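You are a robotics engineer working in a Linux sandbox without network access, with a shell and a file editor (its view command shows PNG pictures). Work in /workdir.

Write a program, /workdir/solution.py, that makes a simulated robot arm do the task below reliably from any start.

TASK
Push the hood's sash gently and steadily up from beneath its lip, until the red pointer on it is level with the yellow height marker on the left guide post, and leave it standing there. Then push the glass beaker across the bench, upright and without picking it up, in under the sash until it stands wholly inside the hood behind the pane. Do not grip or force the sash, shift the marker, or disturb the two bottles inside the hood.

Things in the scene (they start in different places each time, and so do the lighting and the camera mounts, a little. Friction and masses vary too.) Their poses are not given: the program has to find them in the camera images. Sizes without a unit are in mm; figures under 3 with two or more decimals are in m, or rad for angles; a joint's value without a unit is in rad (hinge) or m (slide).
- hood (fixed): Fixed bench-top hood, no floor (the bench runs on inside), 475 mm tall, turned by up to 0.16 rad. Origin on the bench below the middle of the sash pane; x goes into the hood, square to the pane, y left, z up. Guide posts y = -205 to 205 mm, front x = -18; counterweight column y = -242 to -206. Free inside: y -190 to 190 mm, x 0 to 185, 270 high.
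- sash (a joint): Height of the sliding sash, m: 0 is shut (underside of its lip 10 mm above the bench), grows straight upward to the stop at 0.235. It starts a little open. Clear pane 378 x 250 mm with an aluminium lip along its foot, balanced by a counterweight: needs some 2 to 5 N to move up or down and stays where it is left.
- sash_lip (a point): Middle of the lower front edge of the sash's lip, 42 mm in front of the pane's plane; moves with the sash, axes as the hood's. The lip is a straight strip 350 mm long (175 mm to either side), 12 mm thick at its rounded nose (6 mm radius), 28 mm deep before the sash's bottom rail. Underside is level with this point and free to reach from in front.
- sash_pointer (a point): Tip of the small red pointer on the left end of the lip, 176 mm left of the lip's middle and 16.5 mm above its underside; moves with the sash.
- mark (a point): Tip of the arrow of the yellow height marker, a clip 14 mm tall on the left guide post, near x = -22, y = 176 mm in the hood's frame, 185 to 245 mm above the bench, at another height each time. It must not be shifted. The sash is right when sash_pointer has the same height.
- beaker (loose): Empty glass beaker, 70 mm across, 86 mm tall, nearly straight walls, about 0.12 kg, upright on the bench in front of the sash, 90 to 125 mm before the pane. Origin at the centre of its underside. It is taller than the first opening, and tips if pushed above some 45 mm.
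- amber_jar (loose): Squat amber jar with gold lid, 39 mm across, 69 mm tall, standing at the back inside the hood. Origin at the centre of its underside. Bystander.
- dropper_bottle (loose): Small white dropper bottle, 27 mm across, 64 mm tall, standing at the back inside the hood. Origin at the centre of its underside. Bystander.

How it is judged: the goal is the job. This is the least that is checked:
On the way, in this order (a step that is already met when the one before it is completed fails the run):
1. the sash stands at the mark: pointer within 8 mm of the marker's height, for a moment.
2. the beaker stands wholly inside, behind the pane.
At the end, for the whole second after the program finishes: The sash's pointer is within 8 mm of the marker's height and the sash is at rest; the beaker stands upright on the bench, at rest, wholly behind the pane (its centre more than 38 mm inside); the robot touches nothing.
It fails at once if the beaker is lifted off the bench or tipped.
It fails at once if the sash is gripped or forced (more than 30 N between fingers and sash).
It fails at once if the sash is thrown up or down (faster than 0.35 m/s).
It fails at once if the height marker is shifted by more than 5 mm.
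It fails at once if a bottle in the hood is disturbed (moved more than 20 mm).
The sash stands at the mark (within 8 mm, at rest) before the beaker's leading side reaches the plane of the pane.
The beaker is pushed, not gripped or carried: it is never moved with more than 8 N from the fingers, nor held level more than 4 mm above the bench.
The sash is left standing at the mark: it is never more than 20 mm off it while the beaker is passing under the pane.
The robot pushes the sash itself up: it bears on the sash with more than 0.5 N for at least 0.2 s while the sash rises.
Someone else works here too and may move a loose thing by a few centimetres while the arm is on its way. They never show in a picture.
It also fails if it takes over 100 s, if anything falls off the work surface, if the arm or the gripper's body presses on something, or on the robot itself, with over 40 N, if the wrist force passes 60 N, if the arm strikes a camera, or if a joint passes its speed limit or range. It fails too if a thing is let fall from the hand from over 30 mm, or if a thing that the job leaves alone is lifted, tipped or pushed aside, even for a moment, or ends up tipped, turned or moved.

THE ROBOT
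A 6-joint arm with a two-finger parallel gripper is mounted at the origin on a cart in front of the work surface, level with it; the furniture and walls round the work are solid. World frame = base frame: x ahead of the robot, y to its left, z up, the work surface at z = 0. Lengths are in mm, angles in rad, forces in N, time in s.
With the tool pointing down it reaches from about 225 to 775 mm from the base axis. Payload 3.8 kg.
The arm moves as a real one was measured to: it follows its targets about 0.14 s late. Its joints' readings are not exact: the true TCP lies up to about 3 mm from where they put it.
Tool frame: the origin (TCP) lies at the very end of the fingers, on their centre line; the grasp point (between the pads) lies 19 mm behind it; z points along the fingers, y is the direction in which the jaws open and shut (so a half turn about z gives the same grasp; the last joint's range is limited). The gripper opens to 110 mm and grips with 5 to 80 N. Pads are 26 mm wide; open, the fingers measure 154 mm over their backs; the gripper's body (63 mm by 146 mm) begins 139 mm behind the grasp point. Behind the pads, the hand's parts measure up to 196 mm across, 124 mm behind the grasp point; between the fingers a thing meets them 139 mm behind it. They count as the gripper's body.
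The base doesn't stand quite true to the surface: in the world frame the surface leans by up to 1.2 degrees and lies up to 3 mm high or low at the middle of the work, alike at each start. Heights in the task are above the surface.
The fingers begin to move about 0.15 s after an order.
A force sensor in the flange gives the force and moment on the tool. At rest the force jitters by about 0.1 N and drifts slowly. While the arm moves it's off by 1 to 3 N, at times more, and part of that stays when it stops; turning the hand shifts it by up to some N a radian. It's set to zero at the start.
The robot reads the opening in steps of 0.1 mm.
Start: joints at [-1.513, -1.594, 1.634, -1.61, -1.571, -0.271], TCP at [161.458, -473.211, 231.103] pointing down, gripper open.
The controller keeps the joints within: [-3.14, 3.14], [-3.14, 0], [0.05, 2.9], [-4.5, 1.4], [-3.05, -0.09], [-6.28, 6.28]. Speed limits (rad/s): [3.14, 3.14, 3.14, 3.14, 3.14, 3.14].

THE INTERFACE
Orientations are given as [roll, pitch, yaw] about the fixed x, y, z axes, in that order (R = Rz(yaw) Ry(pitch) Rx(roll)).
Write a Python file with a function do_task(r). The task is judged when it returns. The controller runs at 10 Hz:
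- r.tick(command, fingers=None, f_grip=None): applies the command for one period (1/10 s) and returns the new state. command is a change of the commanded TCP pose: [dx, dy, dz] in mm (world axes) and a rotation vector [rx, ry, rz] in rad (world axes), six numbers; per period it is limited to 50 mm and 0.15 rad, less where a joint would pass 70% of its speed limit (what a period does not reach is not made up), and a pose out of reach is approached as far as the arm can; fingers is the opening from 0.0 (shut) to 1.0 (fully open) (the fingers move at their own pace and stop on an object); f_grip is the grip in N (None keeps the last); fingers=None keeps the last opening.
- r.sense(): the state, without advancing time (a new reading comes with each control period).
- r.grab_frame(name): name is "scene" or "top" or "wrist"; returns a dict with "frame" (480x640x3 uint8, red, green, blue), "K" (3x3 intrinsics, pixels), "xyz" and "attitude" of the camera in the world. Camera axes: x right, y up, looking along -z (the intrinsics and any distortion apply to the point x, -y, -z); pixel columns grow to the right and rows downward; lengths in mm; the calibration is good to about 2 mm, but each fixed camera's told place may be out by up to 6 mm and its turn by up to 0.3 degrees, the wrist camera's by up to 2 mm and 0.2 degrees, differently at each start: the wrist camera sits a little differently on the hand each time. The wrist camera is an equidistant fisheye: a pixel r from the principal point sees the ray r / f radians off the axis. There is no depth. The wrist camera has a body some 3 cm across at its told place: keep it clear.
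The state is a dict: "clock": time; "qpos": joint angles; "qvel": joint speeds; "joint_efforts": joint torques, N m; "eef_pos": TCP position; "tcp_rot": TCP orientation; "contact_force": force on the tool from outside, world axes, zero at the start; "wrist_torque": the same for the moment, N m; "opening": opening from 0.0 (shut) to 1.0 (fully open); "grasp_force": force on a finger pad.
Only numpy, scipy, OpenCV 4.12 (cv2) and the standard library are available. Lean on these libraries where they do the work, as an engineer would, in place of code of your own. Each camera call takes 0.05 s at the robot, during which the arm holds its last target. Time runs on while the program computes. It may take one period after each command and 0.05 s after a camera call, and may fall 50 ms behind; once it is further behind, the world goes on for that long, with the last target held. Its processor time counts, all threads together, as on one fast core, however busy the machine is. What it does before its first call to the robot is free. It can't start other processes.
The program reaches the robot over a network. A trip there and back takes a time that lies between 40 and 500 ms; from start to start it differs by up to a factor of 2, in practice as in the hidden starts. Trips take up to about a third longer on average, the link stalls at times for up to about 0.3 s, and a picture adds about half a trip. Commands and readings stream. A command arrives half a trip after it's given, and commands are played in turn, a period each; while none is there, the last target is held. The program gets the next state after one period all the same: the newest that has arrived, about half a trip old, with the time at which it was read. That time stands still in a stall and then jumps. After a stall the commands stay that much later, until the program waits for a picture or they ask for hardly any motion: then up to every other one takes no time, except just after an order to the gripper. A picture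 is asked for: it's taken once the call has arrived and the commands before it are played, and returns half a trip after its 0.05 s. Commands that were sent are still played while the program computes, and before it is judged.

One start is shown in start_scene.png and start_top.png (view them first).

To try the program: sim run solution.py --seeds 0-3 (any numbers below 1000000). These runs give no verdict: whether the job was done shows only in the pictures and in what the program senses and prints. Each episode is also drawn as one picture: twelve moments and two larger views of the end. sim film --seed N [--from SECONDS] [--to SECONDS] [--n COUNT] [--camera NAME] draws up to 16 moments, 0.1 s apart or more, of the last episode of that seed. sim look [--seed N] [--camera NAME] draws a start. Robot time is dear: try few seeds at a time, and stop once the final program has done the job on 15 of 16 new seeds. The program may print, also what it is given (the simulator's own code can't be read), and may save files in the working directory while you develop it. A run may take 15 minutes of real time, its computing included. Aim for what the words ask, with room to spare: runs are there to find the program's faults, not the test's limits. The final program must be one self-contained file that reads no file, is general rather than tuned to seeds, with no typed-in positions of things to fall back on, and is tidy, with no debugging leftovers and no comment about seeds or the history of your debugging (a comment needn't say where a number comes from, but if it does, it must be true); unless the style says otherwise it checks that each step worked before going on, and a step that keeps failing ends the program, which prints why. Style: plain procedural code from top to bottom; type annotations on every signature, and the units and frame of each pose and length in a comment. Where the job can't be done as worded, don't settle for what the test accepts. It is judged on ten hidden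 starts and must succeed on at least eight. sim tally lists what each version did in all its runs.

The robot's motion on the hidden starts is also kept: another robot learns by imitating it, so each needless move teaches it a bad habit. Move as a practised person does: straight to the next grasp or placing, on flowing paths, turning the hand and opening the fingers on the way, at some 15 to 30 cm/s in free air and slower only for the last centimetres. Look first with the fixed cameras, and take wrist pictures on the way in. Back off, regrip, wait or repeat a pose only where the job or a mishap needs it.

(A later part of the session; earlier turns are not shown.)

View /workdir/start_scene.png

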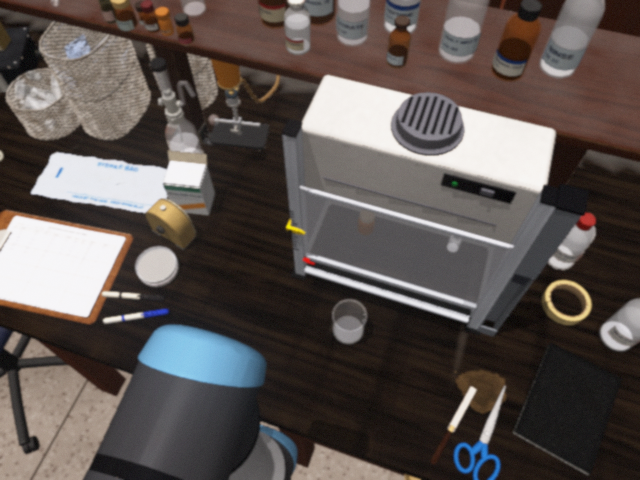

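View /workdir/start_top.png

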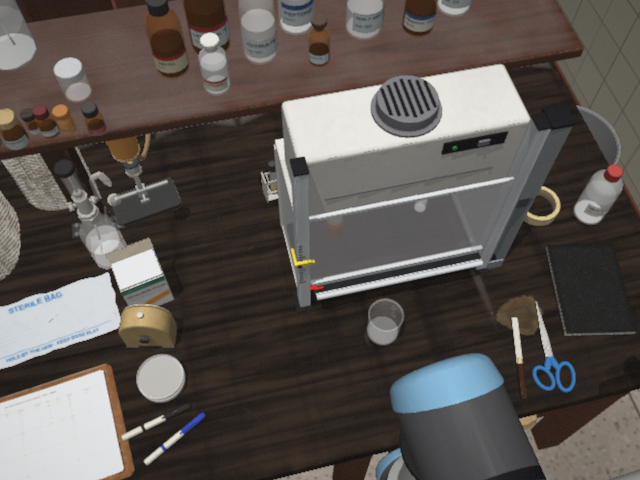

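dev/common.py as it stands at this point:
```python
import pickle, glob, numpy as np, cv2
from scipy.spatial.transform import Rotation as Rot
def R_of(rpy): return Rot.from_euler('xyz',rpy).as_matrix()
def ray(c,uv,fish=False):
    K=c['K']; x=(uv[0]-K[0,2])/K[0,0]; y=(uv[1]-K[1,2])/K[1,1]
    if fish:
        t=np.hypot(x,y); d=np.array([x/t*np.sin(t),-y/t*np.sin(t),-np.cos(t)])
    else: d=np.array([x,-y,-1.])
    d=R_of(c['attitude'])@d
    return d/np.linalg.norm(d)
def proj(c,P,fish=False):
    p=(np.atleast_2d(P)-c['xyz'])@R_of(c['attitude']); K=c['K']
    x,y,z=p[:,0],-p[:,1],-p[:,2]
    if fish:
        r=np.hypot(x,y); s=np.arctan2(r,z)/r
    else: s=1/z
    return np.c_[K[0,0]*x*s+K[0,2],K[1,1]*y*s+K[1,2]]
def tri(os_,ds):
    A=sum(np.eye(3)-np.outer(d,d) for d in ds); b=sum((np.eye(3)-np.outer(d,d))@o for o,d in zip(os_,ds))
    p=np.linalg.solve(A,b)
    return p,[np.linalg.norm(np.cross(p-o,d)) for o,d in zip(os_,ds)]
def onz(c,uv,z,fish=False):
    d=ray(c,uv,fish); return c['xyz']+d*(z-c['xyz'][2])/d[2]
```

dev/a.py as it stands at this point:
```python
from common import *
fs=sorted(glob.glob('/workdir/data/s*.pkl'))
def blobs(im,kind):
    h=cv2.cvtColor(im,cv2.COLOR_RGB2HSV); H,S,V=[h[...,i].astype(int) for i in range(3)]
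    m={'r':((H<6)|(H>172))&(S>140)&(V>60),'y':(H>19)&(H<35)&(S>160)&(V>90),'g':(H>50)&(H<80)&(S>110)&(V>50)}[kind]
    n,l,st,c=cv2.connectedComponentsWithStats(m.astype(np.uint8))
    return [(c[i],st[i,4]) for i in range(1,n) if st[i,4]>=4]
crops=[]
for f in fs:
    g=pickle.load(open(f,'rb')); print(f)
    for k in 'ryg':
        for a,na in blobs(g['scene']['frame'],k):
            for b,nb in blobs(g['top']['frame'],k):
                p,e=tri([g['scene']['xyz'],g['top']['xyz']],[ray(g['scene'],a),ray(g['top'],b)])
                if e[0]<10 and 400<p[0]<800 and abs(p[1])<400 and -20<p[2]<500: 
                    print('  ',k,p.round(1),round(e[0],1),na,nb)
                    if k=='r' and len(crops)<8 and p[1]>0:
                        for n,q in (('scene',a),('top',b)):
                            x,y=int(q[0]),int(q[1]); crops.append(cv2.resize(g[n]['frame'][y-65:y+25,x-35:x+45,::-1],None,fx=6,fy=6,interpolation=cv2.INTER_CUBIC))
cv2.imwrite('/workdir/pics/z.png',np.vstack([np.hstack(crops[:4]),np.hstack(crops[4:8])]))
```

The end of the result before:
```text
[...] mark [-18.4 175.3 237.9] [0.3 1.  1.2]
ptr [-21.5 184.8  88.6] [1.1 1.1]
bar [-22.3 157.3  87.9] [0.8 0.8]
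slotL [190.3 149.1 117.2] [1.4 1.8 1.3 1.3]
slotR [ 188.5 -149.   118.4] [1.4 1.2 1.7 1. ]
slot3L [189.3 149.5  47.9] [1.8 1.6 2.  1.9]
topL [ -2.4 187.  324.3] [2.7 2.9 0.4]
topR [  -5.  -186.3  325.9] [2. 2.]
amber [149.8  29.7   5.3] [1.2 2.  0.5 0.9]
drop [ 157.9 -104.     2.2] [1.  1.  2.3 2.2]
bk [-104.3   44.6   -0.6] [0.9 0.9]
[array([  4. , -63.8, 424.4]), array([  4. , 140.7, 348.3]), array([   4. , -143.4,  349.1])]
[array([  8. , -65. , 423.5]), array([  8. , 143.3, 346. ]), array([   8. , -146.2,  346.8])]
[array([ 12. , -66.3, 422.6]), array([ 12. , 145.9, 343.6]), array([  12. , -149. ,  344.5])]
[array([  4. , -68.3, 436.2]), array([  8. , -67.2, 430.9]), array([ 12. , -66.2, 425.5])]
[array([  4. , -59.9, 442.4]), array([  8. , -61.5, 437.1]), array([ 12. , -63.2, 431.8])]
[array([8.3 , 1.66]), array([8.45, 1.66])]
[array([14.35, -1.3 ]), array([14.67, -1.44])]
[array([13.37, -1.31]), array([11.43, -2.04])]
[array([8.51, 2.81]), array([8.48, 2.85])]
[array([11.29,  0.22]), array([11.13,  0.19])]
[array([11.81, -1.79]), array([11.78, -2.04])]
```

```bash
cd /workdir/dev; cat > cal.py <<'E'
from common import *
from scipy.optimize import least_squares
from scipy.ndimage import map_coordinates, gaussian_filter
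# model constants to calibrate
C0=dict(fx=-28.2,fz=10,bx=-14,bz=12,ye=174,wx=190,s1=48,ds=35,sh=3,sy=150,footz=3,pyi=183.5,px=-22,mx=-20)
def edges(C):
    E=[((-40.7,-165,2.3),(-40.7,165,2.3),1,(-1,0,-1),30),
       ((C['fx'],-165,C['fz']),(C['fx'],150,C['fz']),1,(1,0,0),30),
       ((C['bx'],-165,C['bz']),(C['bx'],140,C['bz']),1,(-1,0,0),30),
       ((-24,-C['ye'],C['fz']),(-17,-C['ye'],C['fz']),1,(0,1,0),5),
       ((-27,C['ye'],C['fz']),(-24,C['ye'],C['fz']),1,(0,-1,0),3)]
    for k in range(4):
        z=C['s1']+k*C['ds']
        E+=[((C['wx'],-140,z+C['sh']),(C['wx'],140,z+C['sh']),0,(0,0,-1),10),((C['wx'],-140,z-C['sh']),(C['wx'],140,z-C['sh']),0,(0,0,1),10)]
        for sg in(1,-1): E+=[((C['wx'],sg*C['sy'],z-1),(C['wx'],sg*C['sy'],z+1),0,(0,-sg,0),2)]
    for sg in (1,-1): E+=[((-18,sg*187,C['footz']),(-18,sg*201,C['footz']),0,(0,0,-1),5)]
    E+=[((-18,205,15),(-18,205,150),0,(0,1,0),10)]
    P=np.vstack([np.linspace(e[0],e[1],e[4]) for e in E])
    rep=lambda f:np.repeat(np.array([f(e) for e in E],float),[e[4] for e in E],0)
    return P,rep(lambda e:e[2]),rep(lambda e:np.subtract(e[1],e[0])/np.linalg.norm(np.subtract(e[1],e[0]))),rep(lambda e:e[3]),np.repeat(np.arange(len(E)),[e[4] for e in E])
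def world(h,P,mv): return Rot.from_euler('xyz',h[3:6]).apply(P+np.outer(mv,[0,0,h[6]]))+h[:3]
def cam(w,e):
    R=R_of(w['attitude']); return dict(K=w['K'],xyz=w['xyz']+R@e[:3],attitude=(Rot.from_matrix(R)*Rot.from_rotvec(e[3:6])).as_euler('xyz'))
def measure(w,c,h,C,reach):
    P,mv,T,D,ids=edges(C); f=lambda X:proj(c,world(h,X,mv),True)
    q=f(P); t=f(P+T)-q; t/=np.linalg.norm(t,axis=1)[:,None]; n=np.c_[-t[:,1],t[:,0]]; n*=np.sign(((f(P+D)-q)*n).sum(1))[:,None]
    g=np.log(gaussian_filter(w['frame'].mean(2),.7)+15); s=np.arange(-reach-.5,reach+.6,.25)
    X=q[:,None]+s[None,:,None]*n[:,None]; pr=map_coordinates(g,[X[...,1],X[...,0]],order=1,cval=np.nan)
    d=pr[:,:-4]-pr[:,4:]; k=np.nan_to_num(d).argmax(1)
    hsv=cv2.cvtColor(w['frame'],cv2.COLOR_RGB2HSV); sat=map_coordinates(((hsv[...,1]>150)&(hsv[...,2]>70))*1.,[X[...,1],X[...,0]],order=0).max(1)
    ok=(np.nan_to_num(d).max(1)>.03)&~np.isnan(d).any(1)&(k>0)&(k<d.shape[1]-1)&(sat==0)&(q[:,1]<345)
    return q+s[2:-2][k][:,None]*n,n,ok
def colour(w,c,h,C):
    out=[]
    hsv=cv2.cvtColor(w['frame'],cv2.COLOR_RGB2HSV).astype(int);H,S,V=hsv.transpose(2,0,1)
    for m,x,ys,zs in ((((H<6)|(H>172))&(S>150)&(V>50),C['px'],(150,166),(h[6]+5,h[6]+30)),((H>21)&(H<35)&(S>160)&(V>70),C['mx'],(168,186),(170,260))):
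        Y,Z=np.meshgrid(np.arange(*ys,.25),np.arange(*zs,.25)); P=np.c_[np.full(Y.size,x),Y.ravel(),Z.ravel()]
        q=proj(c,world(h,P,np.zeros(len(P))),True); a=map_coordinates(m*1.,[q[:,1],q[:,0]],order=1)
        out.append(None if a.sum()<200 else (a@q/a.sum(),a@P/a.sum()))
    return out
G=[pickle.load(open(f'/workdir/data/w_{k}.pkl','rb')) for k in ('819','981')]
W=[[w for w,s in g['w'][1::2]] for g in G]
names=list(C0)
x0=np.r_[list(C0.values()),602,-54,0,.012,0,-.155,71.5,238,np.zeros(6),606,107,0,.012,0,.125,57,195,np.zeros(6),np.zeros(36)]
def unpack(x):
    n=len(names); return dict(zip(names,x[:n])),[x[n+14*i:n+14*i+8] for i in(0,1)],[x[n+14*i+8:n+14*i+14] for i in(0,1)],x[n+28:].reshape(2,6,3)
def cams(x):
    C,H,Ce,J=unpack(x); o=[]
    for i in(0,1):
        for j,w in enumerate(W[i]):
            c=cam(w,Ce[i]); c['xyz']=c['xyz']+J[i,j]; o.append((i,w,c))
    return o
x=x0
for reach in (9,6,4,3):
    C,H,Ce,J=unpack(x)
    M=[measure(w,c,H[i],C,reach) for i,w,c in cams(x)]; K=[colour(w,c,H[i],C) for i,w,c in cams(x)]
    def res(x,parts=False):
        C,H,Ce,J=unpack(x); P,mv,T,D,ids=edges(C); r=[]; rc=[]
        for (i,w,c),(q,n,ok),k in zip(cams(x),M,K):
            r.append((((proj(c,world(H[i],P,mv),True)-q)*n).sum(1)*ok)/.4)
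            for kk,xx,z in zip(k,(C['px'],C['mx']),(H[i][6]+16.5,H[i][7])):
                if kk is not None and reach<6:
                    d=Rot.from_euler('xyz',H[i][3:6]).inv().apply(ray(c,kk[0],True)); o=Rot.from_euler('xyz',H[i][3:6]).inv().apply(c['xyz']-H[i][:3])
                    rc.append(((o+d*(xx-o[0])/d[0])[2]-z)/.3)
        if parts: return r,rc
        pri=[(x-x0)[:len(names)]/5,J.ravel()/.7,(H[0][2:5]-H[1][2:5])/[1.5,.002,.002],[(H[i][7]-220)/1000 for i in(0,1)]]+[e/[1.2,1.2,1.2,.002,.002,.002] for e in Ce]
        return np.concatenate(r+[rc]+pri)
    x=least_squares(res,x,loss='cauchy',f_scale=2,x_scale='jac',max_nfev=25).x
C,H,Ce,J=unpack(x); np.set_printoptions(suppress=True,linewidth=170)
print({k:round(v,2) for k,v in C.items()}); print(np.round(H,4),np.round(Ce,4),J.round(1).reshape(2,-1),sep='\n')
r,rc=res(x,True); print(np.round(rc,1)*.3)
ids=edges(C)[4]; r=np.array(r)*.4; ok=np.array([m[2] for m in M])
for k in range(ids.max()+1): a=r[:,ids==k][ok[:,ids==k]]; print(k,len(a),np.median(a).round(2),np.median(abs(a)).round(2))
ims=[]
for (i,w,c),(q,n,ok) in zip(cams(x),M):
    im=cv2.resize(w['frame'][...,::-1],None,fx=1.5,fy=1.5); P,mv=edges(C)[:2]
    for p,o in zip(proj(c,world(H[i],P,mv),True),ok): cv2.circle(im,tuple(int(v) for v in (p+.5)*1.5),1,(0,255,0) if o else (0,0,255),-1)
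    ims.append(im[:560])
cv2.imwrite('/workdir/pics/z.png',np.vstack([np.hstack(ims[:2]),np.hstack(ims[6:8])]))
E
python3 cal.py
```

View /workdir/pics/z.png

```text
{'fx': np.float64(-28.16), 'fz': np.float64(10.22), 'bx': np.float64(-13.99), 'bz': np.float64(11.7), 'ye': np.float64(174.07), 'wx': np.float64(189.62), 's1': np.float64(48.55), 'ds': np.float64(34.7), 'sh': np.float64(4.35), 'sy': np.float64(149.06), 'footz': np.float64(2.64), 'pyi': np.float64(183.5), 'px': np.float64(-20.52), 'mx': np.float64(-20.39)}
[[600.8021 -54.3153   2.3712   0.0176   0.0047  -0.151   70.2399 236.4958]
 [597.4964  97.2872   3.7805   0.0176   0.0028   0.1451  56.1028 207.217 ]]
[[ 0.2697  0.0951  0.4874  0.0001  0.0002 -0.0012]
 [ 0.5471 -0.0991 -0.2613 -0.002   0.0034 -0.0023]]
[[ 0.4 -0.2  1.5 -0.4 -0.4 -0.5 -0.2  0.2 -0.6  0.1  0.3  1.8  0.4  1.1 -0.4 -0.2 -0.9  0.2]
 [ 0.6 -0.2  1.2 -0.5 -0.2 -0.4 -0.4  0.1 -0.8  0.3  0.3  1.3 -0.3  0.6 -0.4  0.4 -0.6 -0.3]]
[ 1.77  0.87 -1.5  -0.45  2.1  -0.36  1.71  1.05 -0.24  0.03 -0.09  1.47  1.38 -2.01 -0.33 -0.48  1.53  1.17 -0.   -0.24  0.09]
0 237 -0.02 0.24
1 244 0.0 0.24
2 249 0.03 0.2
3 40 -0.03 0.2
4 24 0.11 0.18
5 100 0.02 0.25
6 100 -0.01 0.24
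7 20 -0.01 0.19
8 20 -0.01 0.07
9 0 nan nan
10 0 nan nan
11 0 nan nan
12 0 nan nan
13 100 -0.01 0.19
14 100 0.0 0.21
15 20 -0.09 0.16
16 20 0.02 0.23
17 1 -1.05 1.05
18 0 nan nan
19 0 nan nan
20 0 nan nan
21 40 -0.01 0.15
22 40 -0.03 0.22
23 89 0.06 0.18
numpy/_core/fromnumeric.py:3860: RuntimeWarning: Mean of empty slice.
  return _methods._mean(a, axis=axis, dtype=dtype,
numpy/_core/_methods.py:144: RuntimeWarning: invalid value encountered in scalar divide
  ret = ret.dtype.type(ret / rcount)
```

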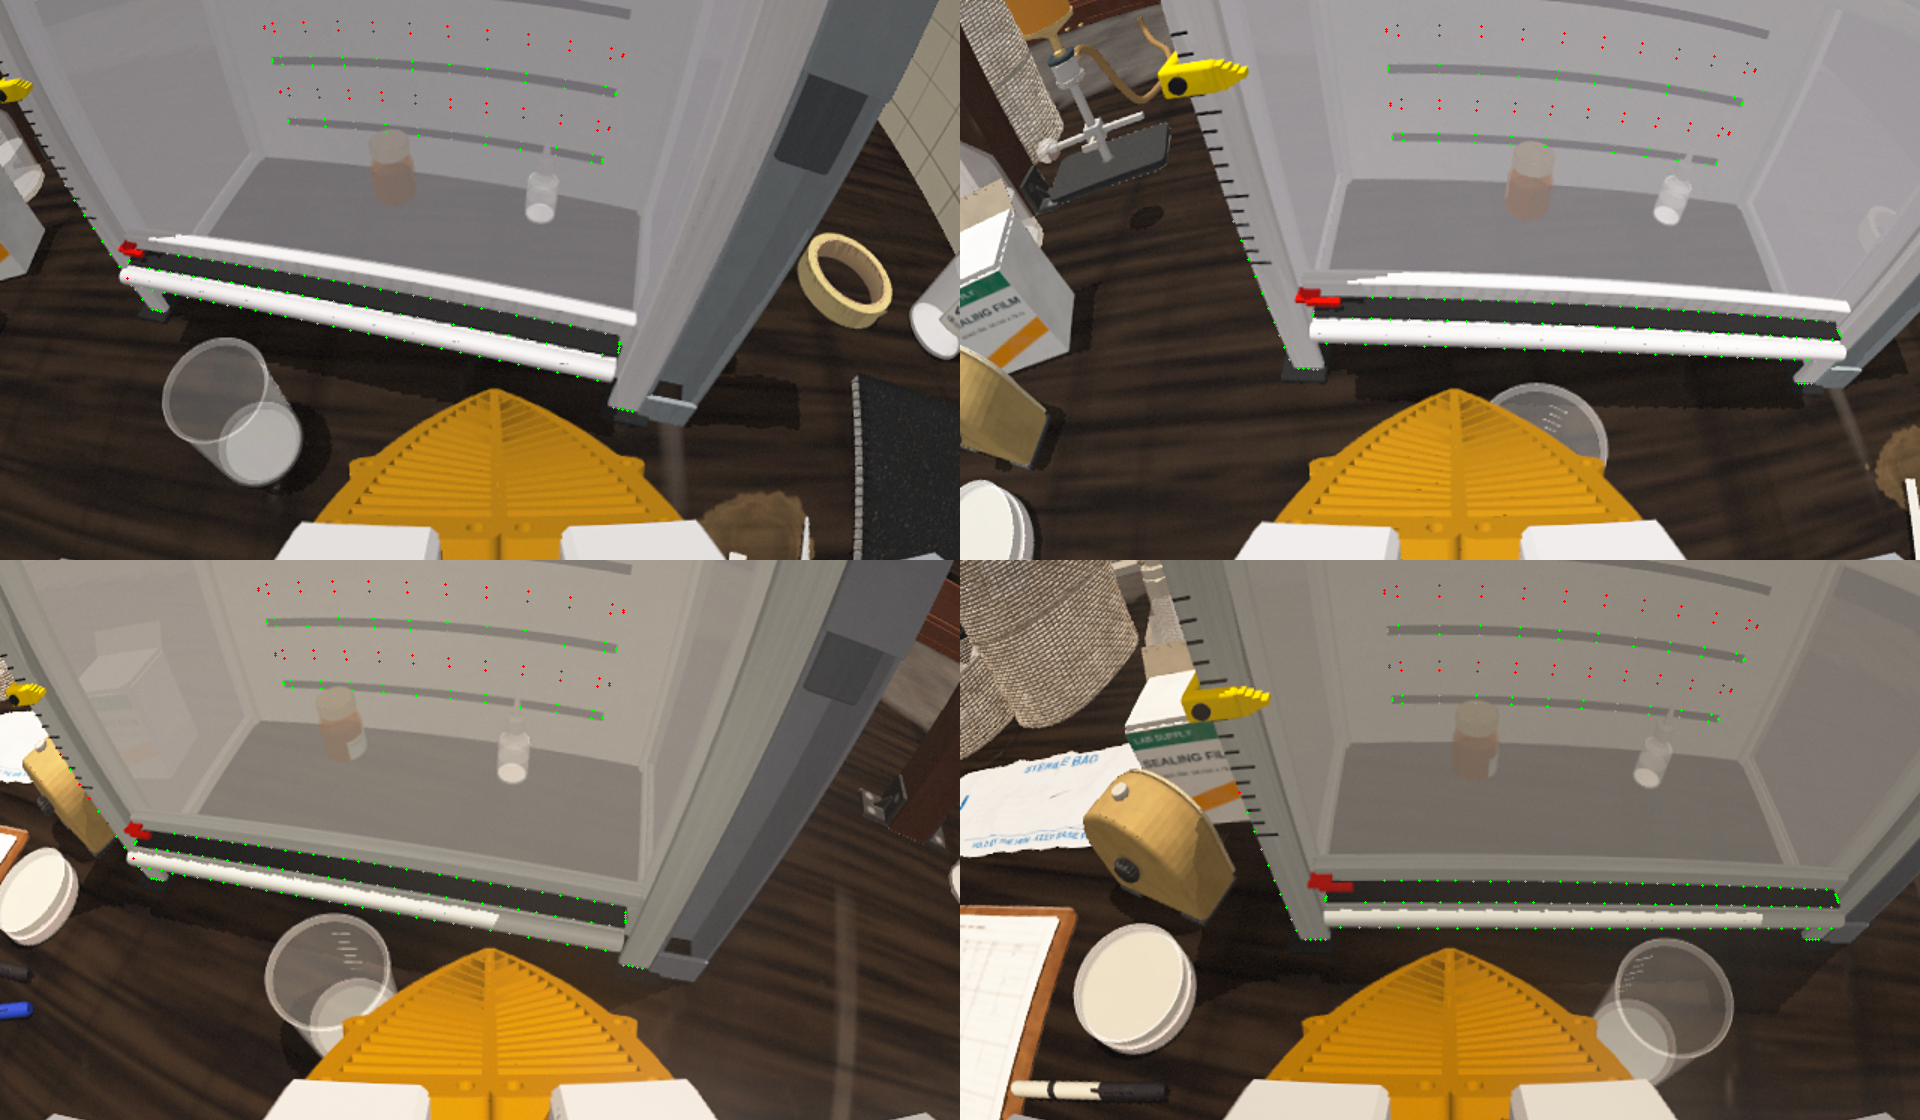

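```bash
cd /workdir; cat > solution.py <<'E'
"""Raise a fume hood's sash to its height marker, then push a beaker in under it.

Lengths are in mm, angles in rad, times in s and forces in N throughout.
World frame: the robot's base; x ahead, y left, z up.
Hood frame: origin on the bench below the middle of the pane; x into the hood, y left, z up.
hood: [x, y, z, roll, pitch, yaw] of the hood frame in the world frame.
hand: [x, y, z, heading, dip] of the TCP, with the jaws level and the wrist camera on top;
      heading is the fingers' turn about z, dip their angle below the horizontal.
lip, mark: heights in the hood frame of the lip's underside and of the marker's tip.
"""
from typing import Any

import cv2
import numpy as np
from scipy.optimize import least_squares
from scipy.spatial.transform import Rotation

# Shape of the sash and the marker: mm, hood frame, z on the sash counted from the lip's underside.
NOSE_X, NOSE_RADIUS = -36.0, 6.0                # axis and radius of the lip's rounded nose
POINTER_ABOVE_LIP = 16.5
POINTER_CENTRE = np.array([-19.0, 172.0, 18.0])  # middle of the whole red part
POINTER_BAR = (-20.5, 152.0, 162.0)             # free end of the pointer: x, y from, y to
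MARKER_ARROW = (-20.5, 170.0, 186.0)            # arrow of the marker: x, y from, y to
# Straight light-to-dark edges: start, end, direction to the dark side, rides on the sash, samples.
EDGES = [
    ((-40.7, -165, 2.3), (-40.7, 165, 2.3), (-1, 0, -1), 1, 24),    # outline of the nose
    ((-28.2, -165, 10.2), (-28.2, 150, 10.2), (1, 0, 0), 1, 24),    # dark strip on the lip: front,
    ((-14.0, -165, 11.7), (-14.0, 140, 11.7), (-1, 0, 0), 1, 24),   # back,
    ((-23, -174, 10.5), (-17, -174, 10.5), (0, 1, 0), 1, 6),        # right end
    ((-27, 174, 10.5), (-24, 174, 10.5), (0, -1, 0), 1, 3),         # and left end
    *[((-18, y - 7, 3.5), (-18, y + 7, 3.5), (0, 0, -1), 0, 4) for y in (-194, 194)],   # posts' feet
    *[((190, -140, z + 4.3 * s), (190, 140, z + 4.3 * s), (0, 0, -s), 0, 8)             # back wall's slots
      for z in (49.5, 119, 188.5) for s in (-1, 1)],
    *[((190, 149 * s, z - 1), (190, 149 * s, z + 1), (0, -s, 0), 0, 2)                  # and their ends
      for z in (49.5, 119, 188.5) for s in (-1, 1)],
]

# Beaker and fingers, mm.
RIM_RADIUS, RIM_HEIGHT, FOOT_RADIUS, FOOT_HEIGHT = 35.0, 85.0, 33.0, 2.0
FINGER_HALF_WIDTH, FULL_OPENING = 13.0, 110.0

# Lifting the sash with shut fingers.
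LIFT_DIP = np.radians(35)
LIFT_REACH = 18.0           # mm of finger beyond the spot where it bears on the nose
BESIDE_BEAKER = 120.0       # mm along hood y from the beaker's centre to the fingers
LANE_LIMIT = 130.0          # mm along hood y from the lip's middle, at most
STOP_SHORT = 12.0           # mm below the mark where the sash is measured before the last bit
LEVEL_AIM, LEVEL_LIMIT = 2.5, 7.0   # mm between pointer and marker: sought, and still usable

# Pushing the beaker, cradled between the two fingertips.
PUSH_OPENING = 42.0         # mm between the fingers
PUSH_HEIGHT = 30.0          # mm above the bench at which the tips touch the beaker
OVER_BEAKER = 120.0         # mm above the bench at which the TCP clears the rim
GOAL_X, INSIDE_X = 62.0, 48.0       # mm, hood frame, beaker's centre: sought, and least accepted
GOAL_Y_LIMIT = 115.0        # mm, hood frame: keeps the beaker off the posts and walls

# Motion.
PERIOD = 0.1                # s
FAST, NEAR, STEADY, SLOW = 280.0, 160.0, 90.0, 50.0     # mm/s
TURN_RATE = 0.8             # rad/s
BLEND = 0.5                 # s over which starts, stops and corners are rounded
BUMP_FORCE = 18.0           # N of change in the wrist force that counts as a collision
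ATTEMPTS = 3


# ---------------------------------------------------------------- geometry

def to_world(hood: np.ndarray, points: np.ndarray) -> np.ndarray:
    """Points in mm, from the hood frame to the world frame."""
    return points @ Rotation.from_euler("xyz", hood[3:6]).as_matrix().T + hood[:3]


def hand_at(hood: np.ndarray, x: float, y: float, z: float, heading: float, dip: float) -> np.ndarray:
    """Hand pose in the world frame from one in the hood frame (mm, rad)."""
    return np.r_[to_world(hood, np.array([x, y, z])), hood[5] + heading, dip]


def hand_rotation(hand: np.ndarray) -> Rotation:
    """Orientation of the tool frame in the world frame."""
    return Rotation.from_euler("ZY", [hand[3], np.pi / 2 + hand[4]])


def read_hand(state: dict) -> np.ndarray:
    """Hand pose (world frame; mm, rad) from the robot's state."""
    _, jaws, fingers = Rotation.from_euler("xyz", state["tcp_rot"]).as_matrix().T
    heading = np.arctan2(-jaws[0], jaws[1])
    dip = np.arctan2(-fingers[2], fingers[:2] @ [np.cos(heading), np.sin(heading)])
    return np.r_[state["eef_pos"], heading, dip]


# ---------------------------------------------------------------- cameras

def take_picture(r: Any, name: str) -> dict:
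    """A camera frame with its axes (world frame; x right, y down, z ahead) and colour masks."""
    view = dict(r.grab_frame(name))
    view["fisheye"] = name == "wrist"
    view["axes"] = Rotation.from_euler("xyz", view["attitude"]).as_matrix() * [1, -1, -1]
    hue, saturation, value = cv2.split(cv2.cvtColor(view["frame"], cv2.COLOR_RGB2HSV))
    vivid = (saturation > 140) & (value > 50)
    view["red"] = (vivid & ((hue < 6) | (hue > 172))).astype(np.uint8)
    view["yellow"] = (vivid & (hue > 21) & (hue < 36)).astype(np.uint8)
    # Log brightness makes contrasts independent of the light; coloured things, such as the
    # orange fingers, are blanked out.
    grey = cv2.cvtColor(view["frame"], cv2.COLOR_RGB2GRAY).astype(np.float32)
    view["shade"] = np.log(cv2.GaussianBlur(grey, (0, 0), 0.7) + 15)
    view["shade"][vivid & (saturation > 180)] = np.nan
    return view


def project(view: dict, points: np.ndarray) -> np.ndarray:
    """Pixels (column, row) at which points (world frame, mm) are seen."""
    local = (points - view["xyz"]) @ view["axes"]
    side, depth = local[..., :2], local[..., 2:]
    if view["fisheye"]:
        radius = np.linalg.norm(side, axis=-1, keepdims=True) + 1e-9
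        depth = radius / np.arctan2(radius, depth)
    return side / depth * np.diag(view["K"])[:2] + view["K"][:2, 2]


def sight_line(view: dict, pixel: np.ndarray) -> np.ndarray:
    """Unit direction (world frame) in which a pixel looks."""
    side = (pixel - view["K"][:2, 2]) / np.diag(view["K"])[:2]
    angle = np.linalg.norm(side) + 1e-9
    direction = np.r_[side, angle / np.tan(angle) if view["fisheye"] else 1.0]
    return view["axes"] @ direction / np.linalg.norm(direction)


def nearest_on_line(view: dict, pixel: np.ndarray, point: np.ndarray) -> np.ndarray:
    """The spot on a pixel's line of sight closest to a point (both world frame, mm)."""
    direction = sight_line(view, pixel)
    return view["xyz"] + direction * (direction @ (point - view["xyz"]))


def sample(image: np.ndarray, pixels: np.ndarray) -> np.ndarray:
    """Image values at a 2-D array of pixels; NaN outside the image."""
    return cv2.remap(image.astype(np.float32), pixels.astype(np.float32), None,
                     cv2.INTER_LINEAR, borderValue=np.nan)


def grid(xs: Any, ys: Any, zs: Any) -> np.ndarray:
    """A flat grid of points (mm, any frame), given two ranges and one number."""
    return np.stack(np.meshgrid(xs, ys, zs, indexing="ij"), axis=-1).squeeze()


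def red_spots(view: dict) -> list[np.ndarray]:
    """Centres (pixels) of the red blobs in a picture."""
    _, _, stats, centres = cv2.connectedComponentsWithStats(view["red"])
    return [c for c, area in zip(centres[1:], stats[1:, cv2.CC_STAT_AREA]) if area >= 12]


# ---------------------------------------------------------------- finding things

def lip_contrast(view: dict, pointer: np.ndarray, yaws: np.ndarray) -> np.ndarray:
    """For each hood yaw (rad), how well a light-dark-light lip runs from the pointer (world frame, mm)."""
    along = np.linspace(-160, 130, 30)
    shades = []
    for x, z in ((-36, 11), (-21, 11), (-12, 19)):      # nose, dark strip, bottom rail: mm, hood frame
        line = grid(x, along, z) - POINTER_CENTRE
        points = np.array([to_world(np.r_[pointer, 0, 0, yaw], line) for yaw in yaws])
        shades.append(sample(view["shade"], project(view, points)))
    nose, strip, rail = shades
    return np.nan_to_num(np.minimum(nose, rail) - strip).mean(axis=1)


def find_hood(views: list[dict]) -> tuple[np.ndarray, float]:
    """Rough hood (world frame) and lip (mm) from the two fixed cameras."""
    yaws = np.arange(-0.4, 0.4, 0.005)
    best_score, best = 0.25, None
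    for pixels in ((a, b) for a in red_spots(views[0]) for b in red_spots(views[1])):
        first, second = (sight_line(view, pixel) for view, pixel in zip(views, pixels))
        ranges = np.linalg.lstsq(np.c_[first, -second], views[1]["xyz"] - views[0]["xyz"], rcond=None)[0]
        ends = [views[0]["xyz"] + ranges[0] * first, views[1]["xyz"] + ranges[1] * second]
        pointer = np.mean(ends, axis=0)     # world frame, mm
        if np.linalg.norm(ends[0] - ends[1]) > 35 or not 10 < pointer[2] < 200:
            continue
        scores = np.mean([lip_contrast(view, end, yaws) for view, end in zip(views, ends)], axis=0)
        if scores.max() > best_score:
            best_score, best = scores.max(), np.r_[pointer, 0, 0, yaws[scores.argmax()]]
    if best is None:
        raise RuntimeError("the fixed cameras do not show the sash's pointer and lip")
    x, y, lip = to_world(best, -POINTER_CENTRE)
    return np.r_[x, y, 0.0, best[3:]], lip


def match_edges(view: dict, pixels: np.ndarray, normals: np.ndarray, reach: int) -> tuple[np.ndarray, np.ndarray]:
    """Steepest darkening within reach (pixels) along each normal: where it is, and whether it is clear."""
    steps = np.arange(-reach - 1, reach + 1.1, 0.25)
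    profiles = sample(view["shade"], pixels[:, None] + steps[:, None] * normals[:, None])
    drops = np.nan_to_num(profiles[:, :-4] - profiles[:, 4:])
    peak = drops.argmax(axis=1)
    clear = (drops.max(axis=1) > 0.03) & (peak > 0) & (peak < drops.shape[1] - 1)
    return pixels + steps[2:-2][peak, None] * normals, clear


def refine_hood(view: dict, hood: np.ndarray, lip: float) -> tuple[np.ndarray, float]:
    """Precise hood (world frame) and lip (mm): fit the hood's edges to a wrist picture."""
    counts = [edge[4] for edge in EDGES]
    points = np.vstack([np.linspace(edge[0], edge[1], edge[4]) for edge in EDGES])      # hood frame, mm
    along = np.repeat([np.sign(np.subtract(edge[1], edge[0])) for edge in EDGES], counts, axis=0)
    darker = np.repeat([edge[2] for edge in EDGES], counts, axis=0)
    on_sash = np.repeat([edge[3] == 1 for edge in EDGES], counts)

    def model(guess: np.ndarray, shift: Any = 0.0) -> np.ndarray:
        """Pixels of the edge points, shifted (mm, hood frame), for guess = [hood, lip]."""
        return project(view, to_world(guess, points + shift + np.outer(on_sash, [0, 0, guess[6]])))

    # Put the model's pointer on the one in the picture, so that the edges start close.
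    expected = to_world(hood, POINTER_CENTRE + [0, 0, lip])
    shifts = [nearest_on_line(view, pixel, expected) - expected for pixel in red_spots(view)]
    shift = min(shifts, key=np.linalg.norm, default=np.full(3, np.inf))     # world frame, mm
    if np.linalg.norm(shift) > 30:
        raise RuntimeError("the wrist camera does not show the sash's pointer")
    start = np.r_[hood[:2] + shift[:2], hood[2:], lip + shift[2]]
    spread = np.array([10, 10, 4, 0.015, 0.015, 0.02, 10])      # mm and rad by which start may be out

    guess = start
    for reach, slack in ((14, 6.0), (8, 2.0), (3, 0.7)):        # pixels
        pixels = model(guess)
        normals = (model(guess, along) - pixels)[:, ::-1] * [1, -1]
        normals *= np.sum(normals * (model(guess, darker) - pixels), axis=1, keepdims=True)
        normals /= np.linalg.norm(normals, axis=1, keepdims=True)
        found, clear = match_edges(view, pixels, normals, reach)
        fit = least_squares(
            lambda g: np.r_[np.sum((model(g) - found) * normals, axis=1) * clear, (g - start) / spread * 0.5],
            guess, x_scale=spread, loss="cauchy", f_scale=slack, max_nfev=12)
        guess = fit.x
    matched = clear & (np.abs(fit.fun[:len(points)]) < 1.0)
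    if min(matched[on_sash].mean(), matched[~on_sash].mean()) < 0.5:
        raise RuntimeError("the hood's edges do not match the wrist picture")
    return guess[:6], guess[6]


def colour_height(view: dict, hood: np.ndarray, colour: str, window: tuple[float, float, float]) -> float:
    """Height (mm, hood frame) of the coloured part in an upright window (x, y from, y to; mm, hood frame)."""
    heights = np.arange(30.0, 275.0, 0.5)
    points = grid(window[0], np.arange(window[1], window[2], 0.5), heights)
    cover = np.nan_to_num(sample(view[colour], project(view, to_world(hood, points)))).sum(axis=0)
    near = np.abs(heights - heights[cover.argmax()]) < 12
    if cover[near].sum() < 25:
        raise RuntimeError(f"nothing {colour} shows beside the left guide post")
    return float(np.average(heights[near], weights=cover[near]))


def find_beaker(view: dict, hood: np.ndarray, x_from: float, x_to: float) -> tuple[np.ndarray, float]:
    """Beaker's centre [x, y] between two x (mm, hood frame), and a score from 0 to 1.

    The picture is laid flat at the heights of the rim, a thin bright ring, and of the foot,
    a bright disc; the centre is where both are seen the furthest round.
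    """
    border = 42     # mm; the flat maps have one cell a millimetre
    xs, ys = np.arange(x_from - border, x_to + border), np.arange(-190 - border, 190 + border)
    rim, foot = (sample(view["shade"], project(view, to_world(hood, grid(xs, ys, z))))
                 for z in (RIM_HEIGHT, FOOT_HEIGHT))

    def around(flat: np.ndarray, radius: float, angle: float) -> np.ndarray:
        """For every centre, the map's value at a radius (mm) and angle (rad) from it."""
        i, j = np.rint(border + radius * np.array([np.cos(angle), np.sin(angle)])).astype(int)
        return flat[i:i + len(xs) - 2 * border, j:j + len(ys) - 2 * border]

    angles = np.linspace(0, 2 * np.pi, 32, endpoint=False)
    votes = np.zeros_like(around(rim, 0, 0))
    for angle in angles:
        ring = around(rim, RIM_RADIUS, angle) - np.maximum(around(rim, RIM_RADIUS - 4, angle),
                                                           around(rim, RIM_RADIUS + 4, angle))
        disc = around(foot, FOOT_RADIUS - 3, angle) - around(foot, FOOT_RADIUS + 3, angle)
        votes += np.fmin(np.fmax(ring / 0.12, 0), 1) + np.fmin(np.fmax(disc / 0.3, 0), 1)
    _, score, _, (j, i) = cv2.minMaxLoc(cv2.GaussianBlur(votes, (0, 0), 1.0) / (2 * len(angles)))
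    return np.array([xs[border + i], ys[border + j]], dtype=float), score


# ---------------------------------------------------------------- moving

def plan(hand: np.ndarray, legs: list[tuple[np.ndarray, float]]) -> np.ndarray:
    """Hand poses (world frame), one a period, flowing from hand along legs of (hand pose, mm/s)."""
    corners = np.array([hand] + [pose for pose, _ in legs])
    moves = np.diff(corners, axis=0)
    durations = np.maximum(np.linalg.norm(moves[:, :3], axis=1) / [speed for _, speed in legs],
                           np.linalg.norm(moves[:, 3:], axis=1) / TURN_RATE)
    arrivals = np.r_[0, np.cumsum(durations + 1e-6)]
    ticks = np.arange(1, np.ceil((arrivals[-1] + BLEND) / PERIOD) + 1) * PERIOD
    times = ticks[:, None] - np.linspace(0, BLEND, 21)
    return np.column_stack([np.average(np.interp(times, arrivals, values), axis=1, weights=np.hanning(21))
                            for values in corners.T])


def step(r: Any, hand: np.ndarray, target: np.ndarray, opening: float) -> dict:
    """One period's move between two hand poses (world frame), with the fingers at an opening (mm)."""
    turn = (hand_rotation(target) * hand_rotation(hand).inv()).as_rotvec()
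    return r.tick(np.r_[target[:3] - hand[:3], turn], fingers=opening / FULL_OPENING)


def move(r: Any, hand: np.ndarray, legs: list[tuple[np.ndarray, float]], opening: float) -> np.ndarray:
    """Follow legs (see plan) with the fingers at an opening (mm); returns the hand pose (world frame)."""
    path = np.vstack([hand, plan(hand, legs)])
    resting = np.array(r.sense()["contact_force"])      # N, world frame
    for i in range(1, len(path)):
        force = np.linalg.norm(step(r, path[i - 1], path[i], opening)["contact_force"] - resting)
        if force > BUMP_FORCE:
            for j in range(i, max(i - 8, 0), -1):
                step(r, path[j], path[j - 1], opening)
            raise RuntimeError(f"the hand met {force:.0f} N and backed away")
    return path[-1]


def swing(hand: np.ndarray, target: np.ndarray) -> list[tuple[np.ndarray, float]]:
    """Legs between two hand poses (world frame) on an arc round the base, which keeps the wrist off it."""
    radii = np.linspace(np.hypot(*hand[:2]), np.hypot(*target[:2]), 12)      # mm
    bearings = np.linspace(np.arctan2(hand[1], hand[0]), np.arctan2(target[1], target[0]), 12)
    poses = np.linspace(hand, target, 12)
    poses[:, 0], poses[:, 1] = radii * np.cos(bearings), radii * np.sin(bearings)
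    return [(pose, FAST) for pose in poses[1:-1]] + [(target, NEAR)]


# ---------------------------------------------------------------- the job

def lift_lane(beaker: np.ndarray, side: float) -> tuple[float, float]:
    """Where to lift, on one side (+1 left, -1 right) of the beaker: y (mm) and heading (rad), hood frame.

    The heading keeps the left post, with pointer and marker, in the wrist camera's view.
    """
    y = np.clip(beaker[1] + side * BESIDE_BEAKER, -LANE_LIMIT, LANE_LIMIT)
    return y, np.arctan2(50 - y, 550)


def under_lip(hood: np.ndarray, lane: tuple[float, float], lip: float, back: float = 0.0) -> np.ndarray:
    """Hand pose (world frame) whose fingers carry the lip at a height (mm), or are drawn back (mm) from it."""
    offset = NOSE_RADIUS + FINGER_HALF_WIDTH    # mm from the nose's axis to the fingers' centre line
    x = NOSE_X - offset * np.sin(LIFT_DIP) + LIFT_REACH * np.cos(LIFT_DIP)
    z = lip + NOSE_RADIUS - offset * np.cos(LIFT_DIP) - LIFT_REACH * np.sin(LIFT_DIP)
    return hand_at(hood, x - back, lane[0] - back * np.tan(lane[1]), z, lane[1], LIFT_DIP)


def behind_beaker(hood: np.ndarray, x: float, y: float, back: float = 0.0, height: float = PUSH_HEIGHT) -> np.ndarray:
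    """Hand pose (world frame) whose tips cradle a beaker at x, y, or are back from it, at a height (mm, hood frame).

    The hand is steep near the base, where the arm has no room behind it, and flat under the sash.
    """
    tips = x - back - np.sqrt(FOOT_RADIUS ** 2 - (PUSH_OPENING / 2) ** 2)
    dip = np.radians(np.interp(tips, [-190, 20], [68, 40]))
    return hand_at(hood, tips - FINGER_HALF_WIDTH * np.sin(dip), y,
                   height - FINGER_HALF_WIDTH * np.cos(dip), 0.0, dip)


def raise_sash(r: Any, hand: np.ndarray, hood: np.ndarray, lane: tuple[float, float],
               lip: float, mark: float) -> tuple[np.ndarray, float]:
    """Scoop in under the lip and lift it to the mark; returns the hand pose (world frame) and the lip it carries (mm)."""
    carried = mark - POINTER_ABOVE_LIP - STOP_SHORT
    hand = move(r, hand, [(under_lip(hood, lane, lip - 6, back=48), NEAR),
                          (under_lip(hood, lane, lip - 11), STEADY),
                          (under_lip(hood, lane, lip + 5), SLOW),
                          (under_lip(hood, lane, carried - 8), STEADY),
                          (under_lip(hood, lane, carried), SLOW)], 0.0)
    for attempt in range(ATTEMPTS + 1):
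        view = take_picture(r, "wrist")
        short = colour_height(view, hood, "yellow", MARKER_ARROW) - colour_height(view, hood, "red", POINTER_BAR)
        print(f"pointer {short:.1f} mm below the marker")
        if short > STOP_SHORT + 20:
            raise RuntimeError("the sash did not rise with the fingers")
        if short < LEVEL_AIM or attempt == ATTEMPTS:
            break
        carried += short
        hand = move(r, hand, [(under_lip(hood, lane, carried), SLOW)], 0.0)
    if abs(short) > LEVEL_LIMIT:
        raise RuntimeError("the sash could not be set level with the marker")
    return hand, carried


def push_beaker(r: Any, hand: np.ndarray, hood: np.ndarray) -> None:
    """From a hand pose (world frame) above and behind the beaker, push it inside and draw back."""
    for attempt in range(ATTEMPTS + 1):
        (x, y), score = find_beaker(take_picture(r, "wrist"), hood, -200, 110)
        print(f"beaker at x = {x:.0f}, y = {y:.0f} mm in the hood frame (match {score:.2f})")
        if score < BEAKER_SEEN:
            raise RuntimeError("the wrist camera does not show the beaker")
        if x > INSIDE_X:
            return
        if attempt == ATTEMPTS:
            raise RuntimeError("the beaker could not be pushed inside")
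        legs = []
        start = behind_beaker(hood, x, y, back=28)
        if hand[2] < RIM_HEIGHT and hand[0] > start[0]:     # low and not behind the beaker: go over it
            legs.append((np.r_[hand[:2], OVER_BEAKER, hand[3:]], NEAR))
        if legs or hand[2] > RIM_HEIGHT and hand[0] > start[0] + 8:
            legs.append((behind_beaker(hood, x, y, back=40, height=OVER_BEAKER), NEAR))
        goal_y = np.clip(y, -GOAL_Y_LIMIT, GOAL_Y_LIMIT)
        legs += [(start, NEAR), (behind_beaker(hood, x, y, back=6), STEADY)]
        way = np.linspace([x + 4, y], [GOAL_X, goal_y], 8)      # beaker's centre, mm, hood frame
        legs += [(behind_beaker(hood, *way[0]), SLOW)] + [(behind_beaker(hood, *spot), STEADY) for spot in way[1:]]
        hand = move(r, hand, legs, PUSH_OPENING)
        hand = move(r, hand, [(behind_beaker(hood, GOAL_X, goal_y, back=60, height=60), NEAR)], PUSH_OPENING)


BEAKER_SEEN = 0.35


def do_job(r: Any) -> None:
    """The steps in order; one that fails raises RuntimeError."""
    hand = read_hand(r.sense())
    views = [take_picture(r, "scene"), take_picture(r, "top")]
    hood, lip = find_hood(views)
    beaker, score = max((find_beaker(view, hood, -170, -60) for view in views), key=lambda found: found[1])
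    if score < BEAKER_SEEN:
        raise RuntimeError("the fixed cameras do not show the beaker")

    # Swing in beside the beaker, on the nearer side if there is room, and look closely.
    side = -1.0 if beaker[1] - BESIDE_BEAKER > -LANE_LIMIT else 1.0
    y, heading = lift_lane(beaker, side)
    hand = move(r, hand, swing(hand, hand_at(hood, -125, y, 130, heading, np.radians(50))), 0.0)
    view = take_picture(r, "wrist")
    hood, lip = refine_hood(view, hood, lip)
    mark = colour_height(view, hood, "yellow", MARKER_ARROW)
    seen, score = find_beaker(view, hood, -190, -60)
    if score > BEAKER_SEEN:     # the fingers may hide it from here
        beaker = seen
    print(f"lip at {lip:.0f} mm, marker at {mark:.0f} mm")

    lane = lift_lane(beaker, side)
    hand, lip = raise_sash(r, hand, hood, lane, lip, mark)

    # Drop away from the lip and come round above and behind the beaker.
    hand = move(r, hand, [(under_lip(hood, lane, lip - 8, back=12), STEADY),
                          (behind_beaker(hood, *beaker, back=40, height=OVER_BEAKER), FAST)], PUSH_OPENING)
    push_beaker(r, hand, hood)


def do_task(r: Any) -> None:
    """Entry point: do the job, or say why it stopped."""
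    try:
        do_job(r)
        print("done: the sash is at the mark and the beaker is inside")
    except RuntimeError as reason:
        print(f"stopped: {reason}")
E
cd dev; cat > off.py <<'E'
import sys,time; sys.path.insert(0,'/workdir')
from common import *
import solution as S
np.set_printoptions(suppress=True,linewidth=170,precision=3)
class F:
    def __init__(s,f): s.f=f
    def grab_frame(s,n): return s.f
def V(f,n): return S.take_picture(F(f),n)
if __name__=='__main__':
  for f in sorted(glob.glob('/workdir/data/s*.pkl')):
    g=pickle.load(open(f,'rb')); t=time.process_time(); v=[V(g[n],n) for n in('scene','top')]
    h,l=S.find_hood(v); t1=time.process_time(); b=[S.find_beaker(w,h,-170,-60) for w in v]; t2=time.process_time()
    p=S.to_world(h,S.POINTER_CENTRE+[0,0,l])
    print(f[-7:],h,round(l),[(x.tolist(),round(s,2)) for x,s in b],round(t1-t,3),round(t2-t1,3))
  for k in ('819','981'):
    g=pickle.load(open(f'/workdir/data/w_{k}.pkl','rb')); h0,l0=S.find_hood([V(g[n],n) for n in('scene','top')]); print(h0,l0)
    for i in (0,1,2,3,10,11):
        v=V(g['w'][i][0],'wrist'); t=time.process_time()
        try: h,l=S.refine_hood(v,h0,l0)
        except RuntimeError as e: print(e)
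        t1=time.process_time()
        print(i,h,round(l,1),round(S.colour_height(v,h,'red',S.POINTER_BAR)-l,1),round(S.colour_height(v,h,'yellow',S.MARKER_ARROW),1) if i<5 else 0,S.find_beaker(v,h,-200,110),round(t1-t,3),round(time.process_time()-t1,3))
E
python3 off.py
```

```text
s00.pkl [602.752 -53.374   0.      0.      0.     -0.15 ] 76 [([-106.0, 45.0], 0.57), ([-100.0, 50.0], 0.62)] 0.069 0.029
s01.pkl [606.874 105.272   0.      0.      0.      0.145] 43 [([-103.0, -22.0], 0.61), ([-108.0, -14.0], 0.64)] 0.05 0.027
s02.pkl [587.666 -44.237   0.      0.      0.     -0.125] 81 [([-120.0, -80.0], 0.62), ([-110.0, -85.0], 0.63)] 0.067 0.026
s03.pkl [585.786 -62.453   0.      0.      0.      0.04 ] 62 [([-109.0, -61.0], 0.65), ([-106.0, -66.0], 0.65)] 0.032 0.026
s04.pkl [606.647   0.622   0.      0.      0.     -0.125] 70 [([-97.0, -61.0], 0.64), ([-101.0, -60.0], 0.63)] 0.069 0.025
s05.pkl [607.944  65.386   0.      0.      0.     -0.06 ] 57 [([-111.0, -88.0], 0.65), ([-114.0, -87.0], 0.65)] 0.05 0.023
s06.pkl [601.292 -35.875   0.      0.      0.     -0.03 ] 87 [([-99.0, -28.0], 0.61), ([-100.0, -32.0], 0.64)] 0.032 0.027
s07.pkl [605.306  87.952   0.      0.      0.     -0.08 ] 59 [([-131.0, 66.0], 0.64), ([-123.0, 66.0], 0.69)] 0.067 0.026
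s08.pkl [598.462 102.708   0.      0.      0.      0.1  ] 78 [([-108.0, -21.0], 0.6), ([-114.0, -22.0], 0.66)] 0.068 0.026
s09.pkl [608.949 -46.414   0.      0.      0.      0.095] 81 [([-96.0, 89.0], 0.65), ([-86.0, 85.0], 0.66)] 0.068 0.023
s10.pkl [610.711 -63.292   0.      0.      0.     -0.11 ] 72 [([-97.0, 73.0], 0.53), ([-100.0, 71.0], 0.6)] 0.049 0.022
s11.pkl [582.561  -2.807   0.      0.      0.     -0.145] 52 [([-126.0, -72.0], 0.62), ([-126.0, -69.0], 0.61)] 0.069 0.025
[602.752 -53.374   0.      0.      0.     -0.15 ] 76.11517753505655
0 [600.202 -53.723  -0.965   0.016   0.006  -0.15 ] 71.7 18.7 238.7 (array([-102.,   46.]), 0.6146240830421448) 0.015 0.047
1 [600.238 -53.772  -0.773   0.016   0.006  -0.151] 71.6 18.2 238.5 (array([-102.,   46.]), 0.6134704947471619) 0.017 0.043
2 [601.505 -53.68    0.893   0.016   0.004  -0.151] 71.5 14.9 237.8 (array([ 38., 142.]), 0.21589073538780212) 0.013 0.044
3 [601.737 -53.953   0.995   0.017   0.005  -0.15 ] 71.2 15.3 237.4 (array([ 38., 142.]), 0.21588316559791565) 0.014 0.044
the hood's edges do not match the wrist picture
10 [601.737 -53.953   0.995   0.017   0.005  -0.15 ] 71.2 14.9 0 (array([-105.,   44.]), 0.6338152289390564) 0.017 0.042
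the hood's edges do not match the wrist picture
11 [601.737 -53.953   0.995   0.017   0.005  -0.15 ] 71.2 15.1 0 (array([-104.,   44.]), 0.6337233185768127) 0.013 0.043
[606.874 105.272   0.      0.      0.      0.145] 43.21523360472895
0 [597.398  96.586   1.585   0.016  -0.      0.148] 57.8 17.8 210.0 (array([-97., -17.]), 0.4620961844921112) 0.014 0.044
1 [597.544  96.833   2.151   0.015   0.003   0.147] 56.9 18.4 208.9 (array([-95., -20.]), 0.39876285195350647) 0.016 0.045
2 [598.767  96.743   4.397   0.013   0.003   0.145] 56.4 15.4 207.3 (array([-95., -17.]), 0.42456376552581787) 0.016 0.042
3 [598.812  96.958   4.288   0.011   0.001   0.144] 57.0 14.3 208.0 (array([-95., -18.]), 0.45428308844566345) 0.015 0.043
the hood's edges do not match the wrist picture
10 [598.812  96.958   4.288   0.011   0.001   0.144] 57.0 13.3 0 (array([-96., -16.]), 0.6343613862991333) 0.016 0.042
the hood's edges do not match the wrist picture
11 [598.812  96.958   4.288   0.011   0.001   0.144] 57.0 14.0 0 (array([-96., -16.]), 0.6360079646110535) 0.017 0.042
```

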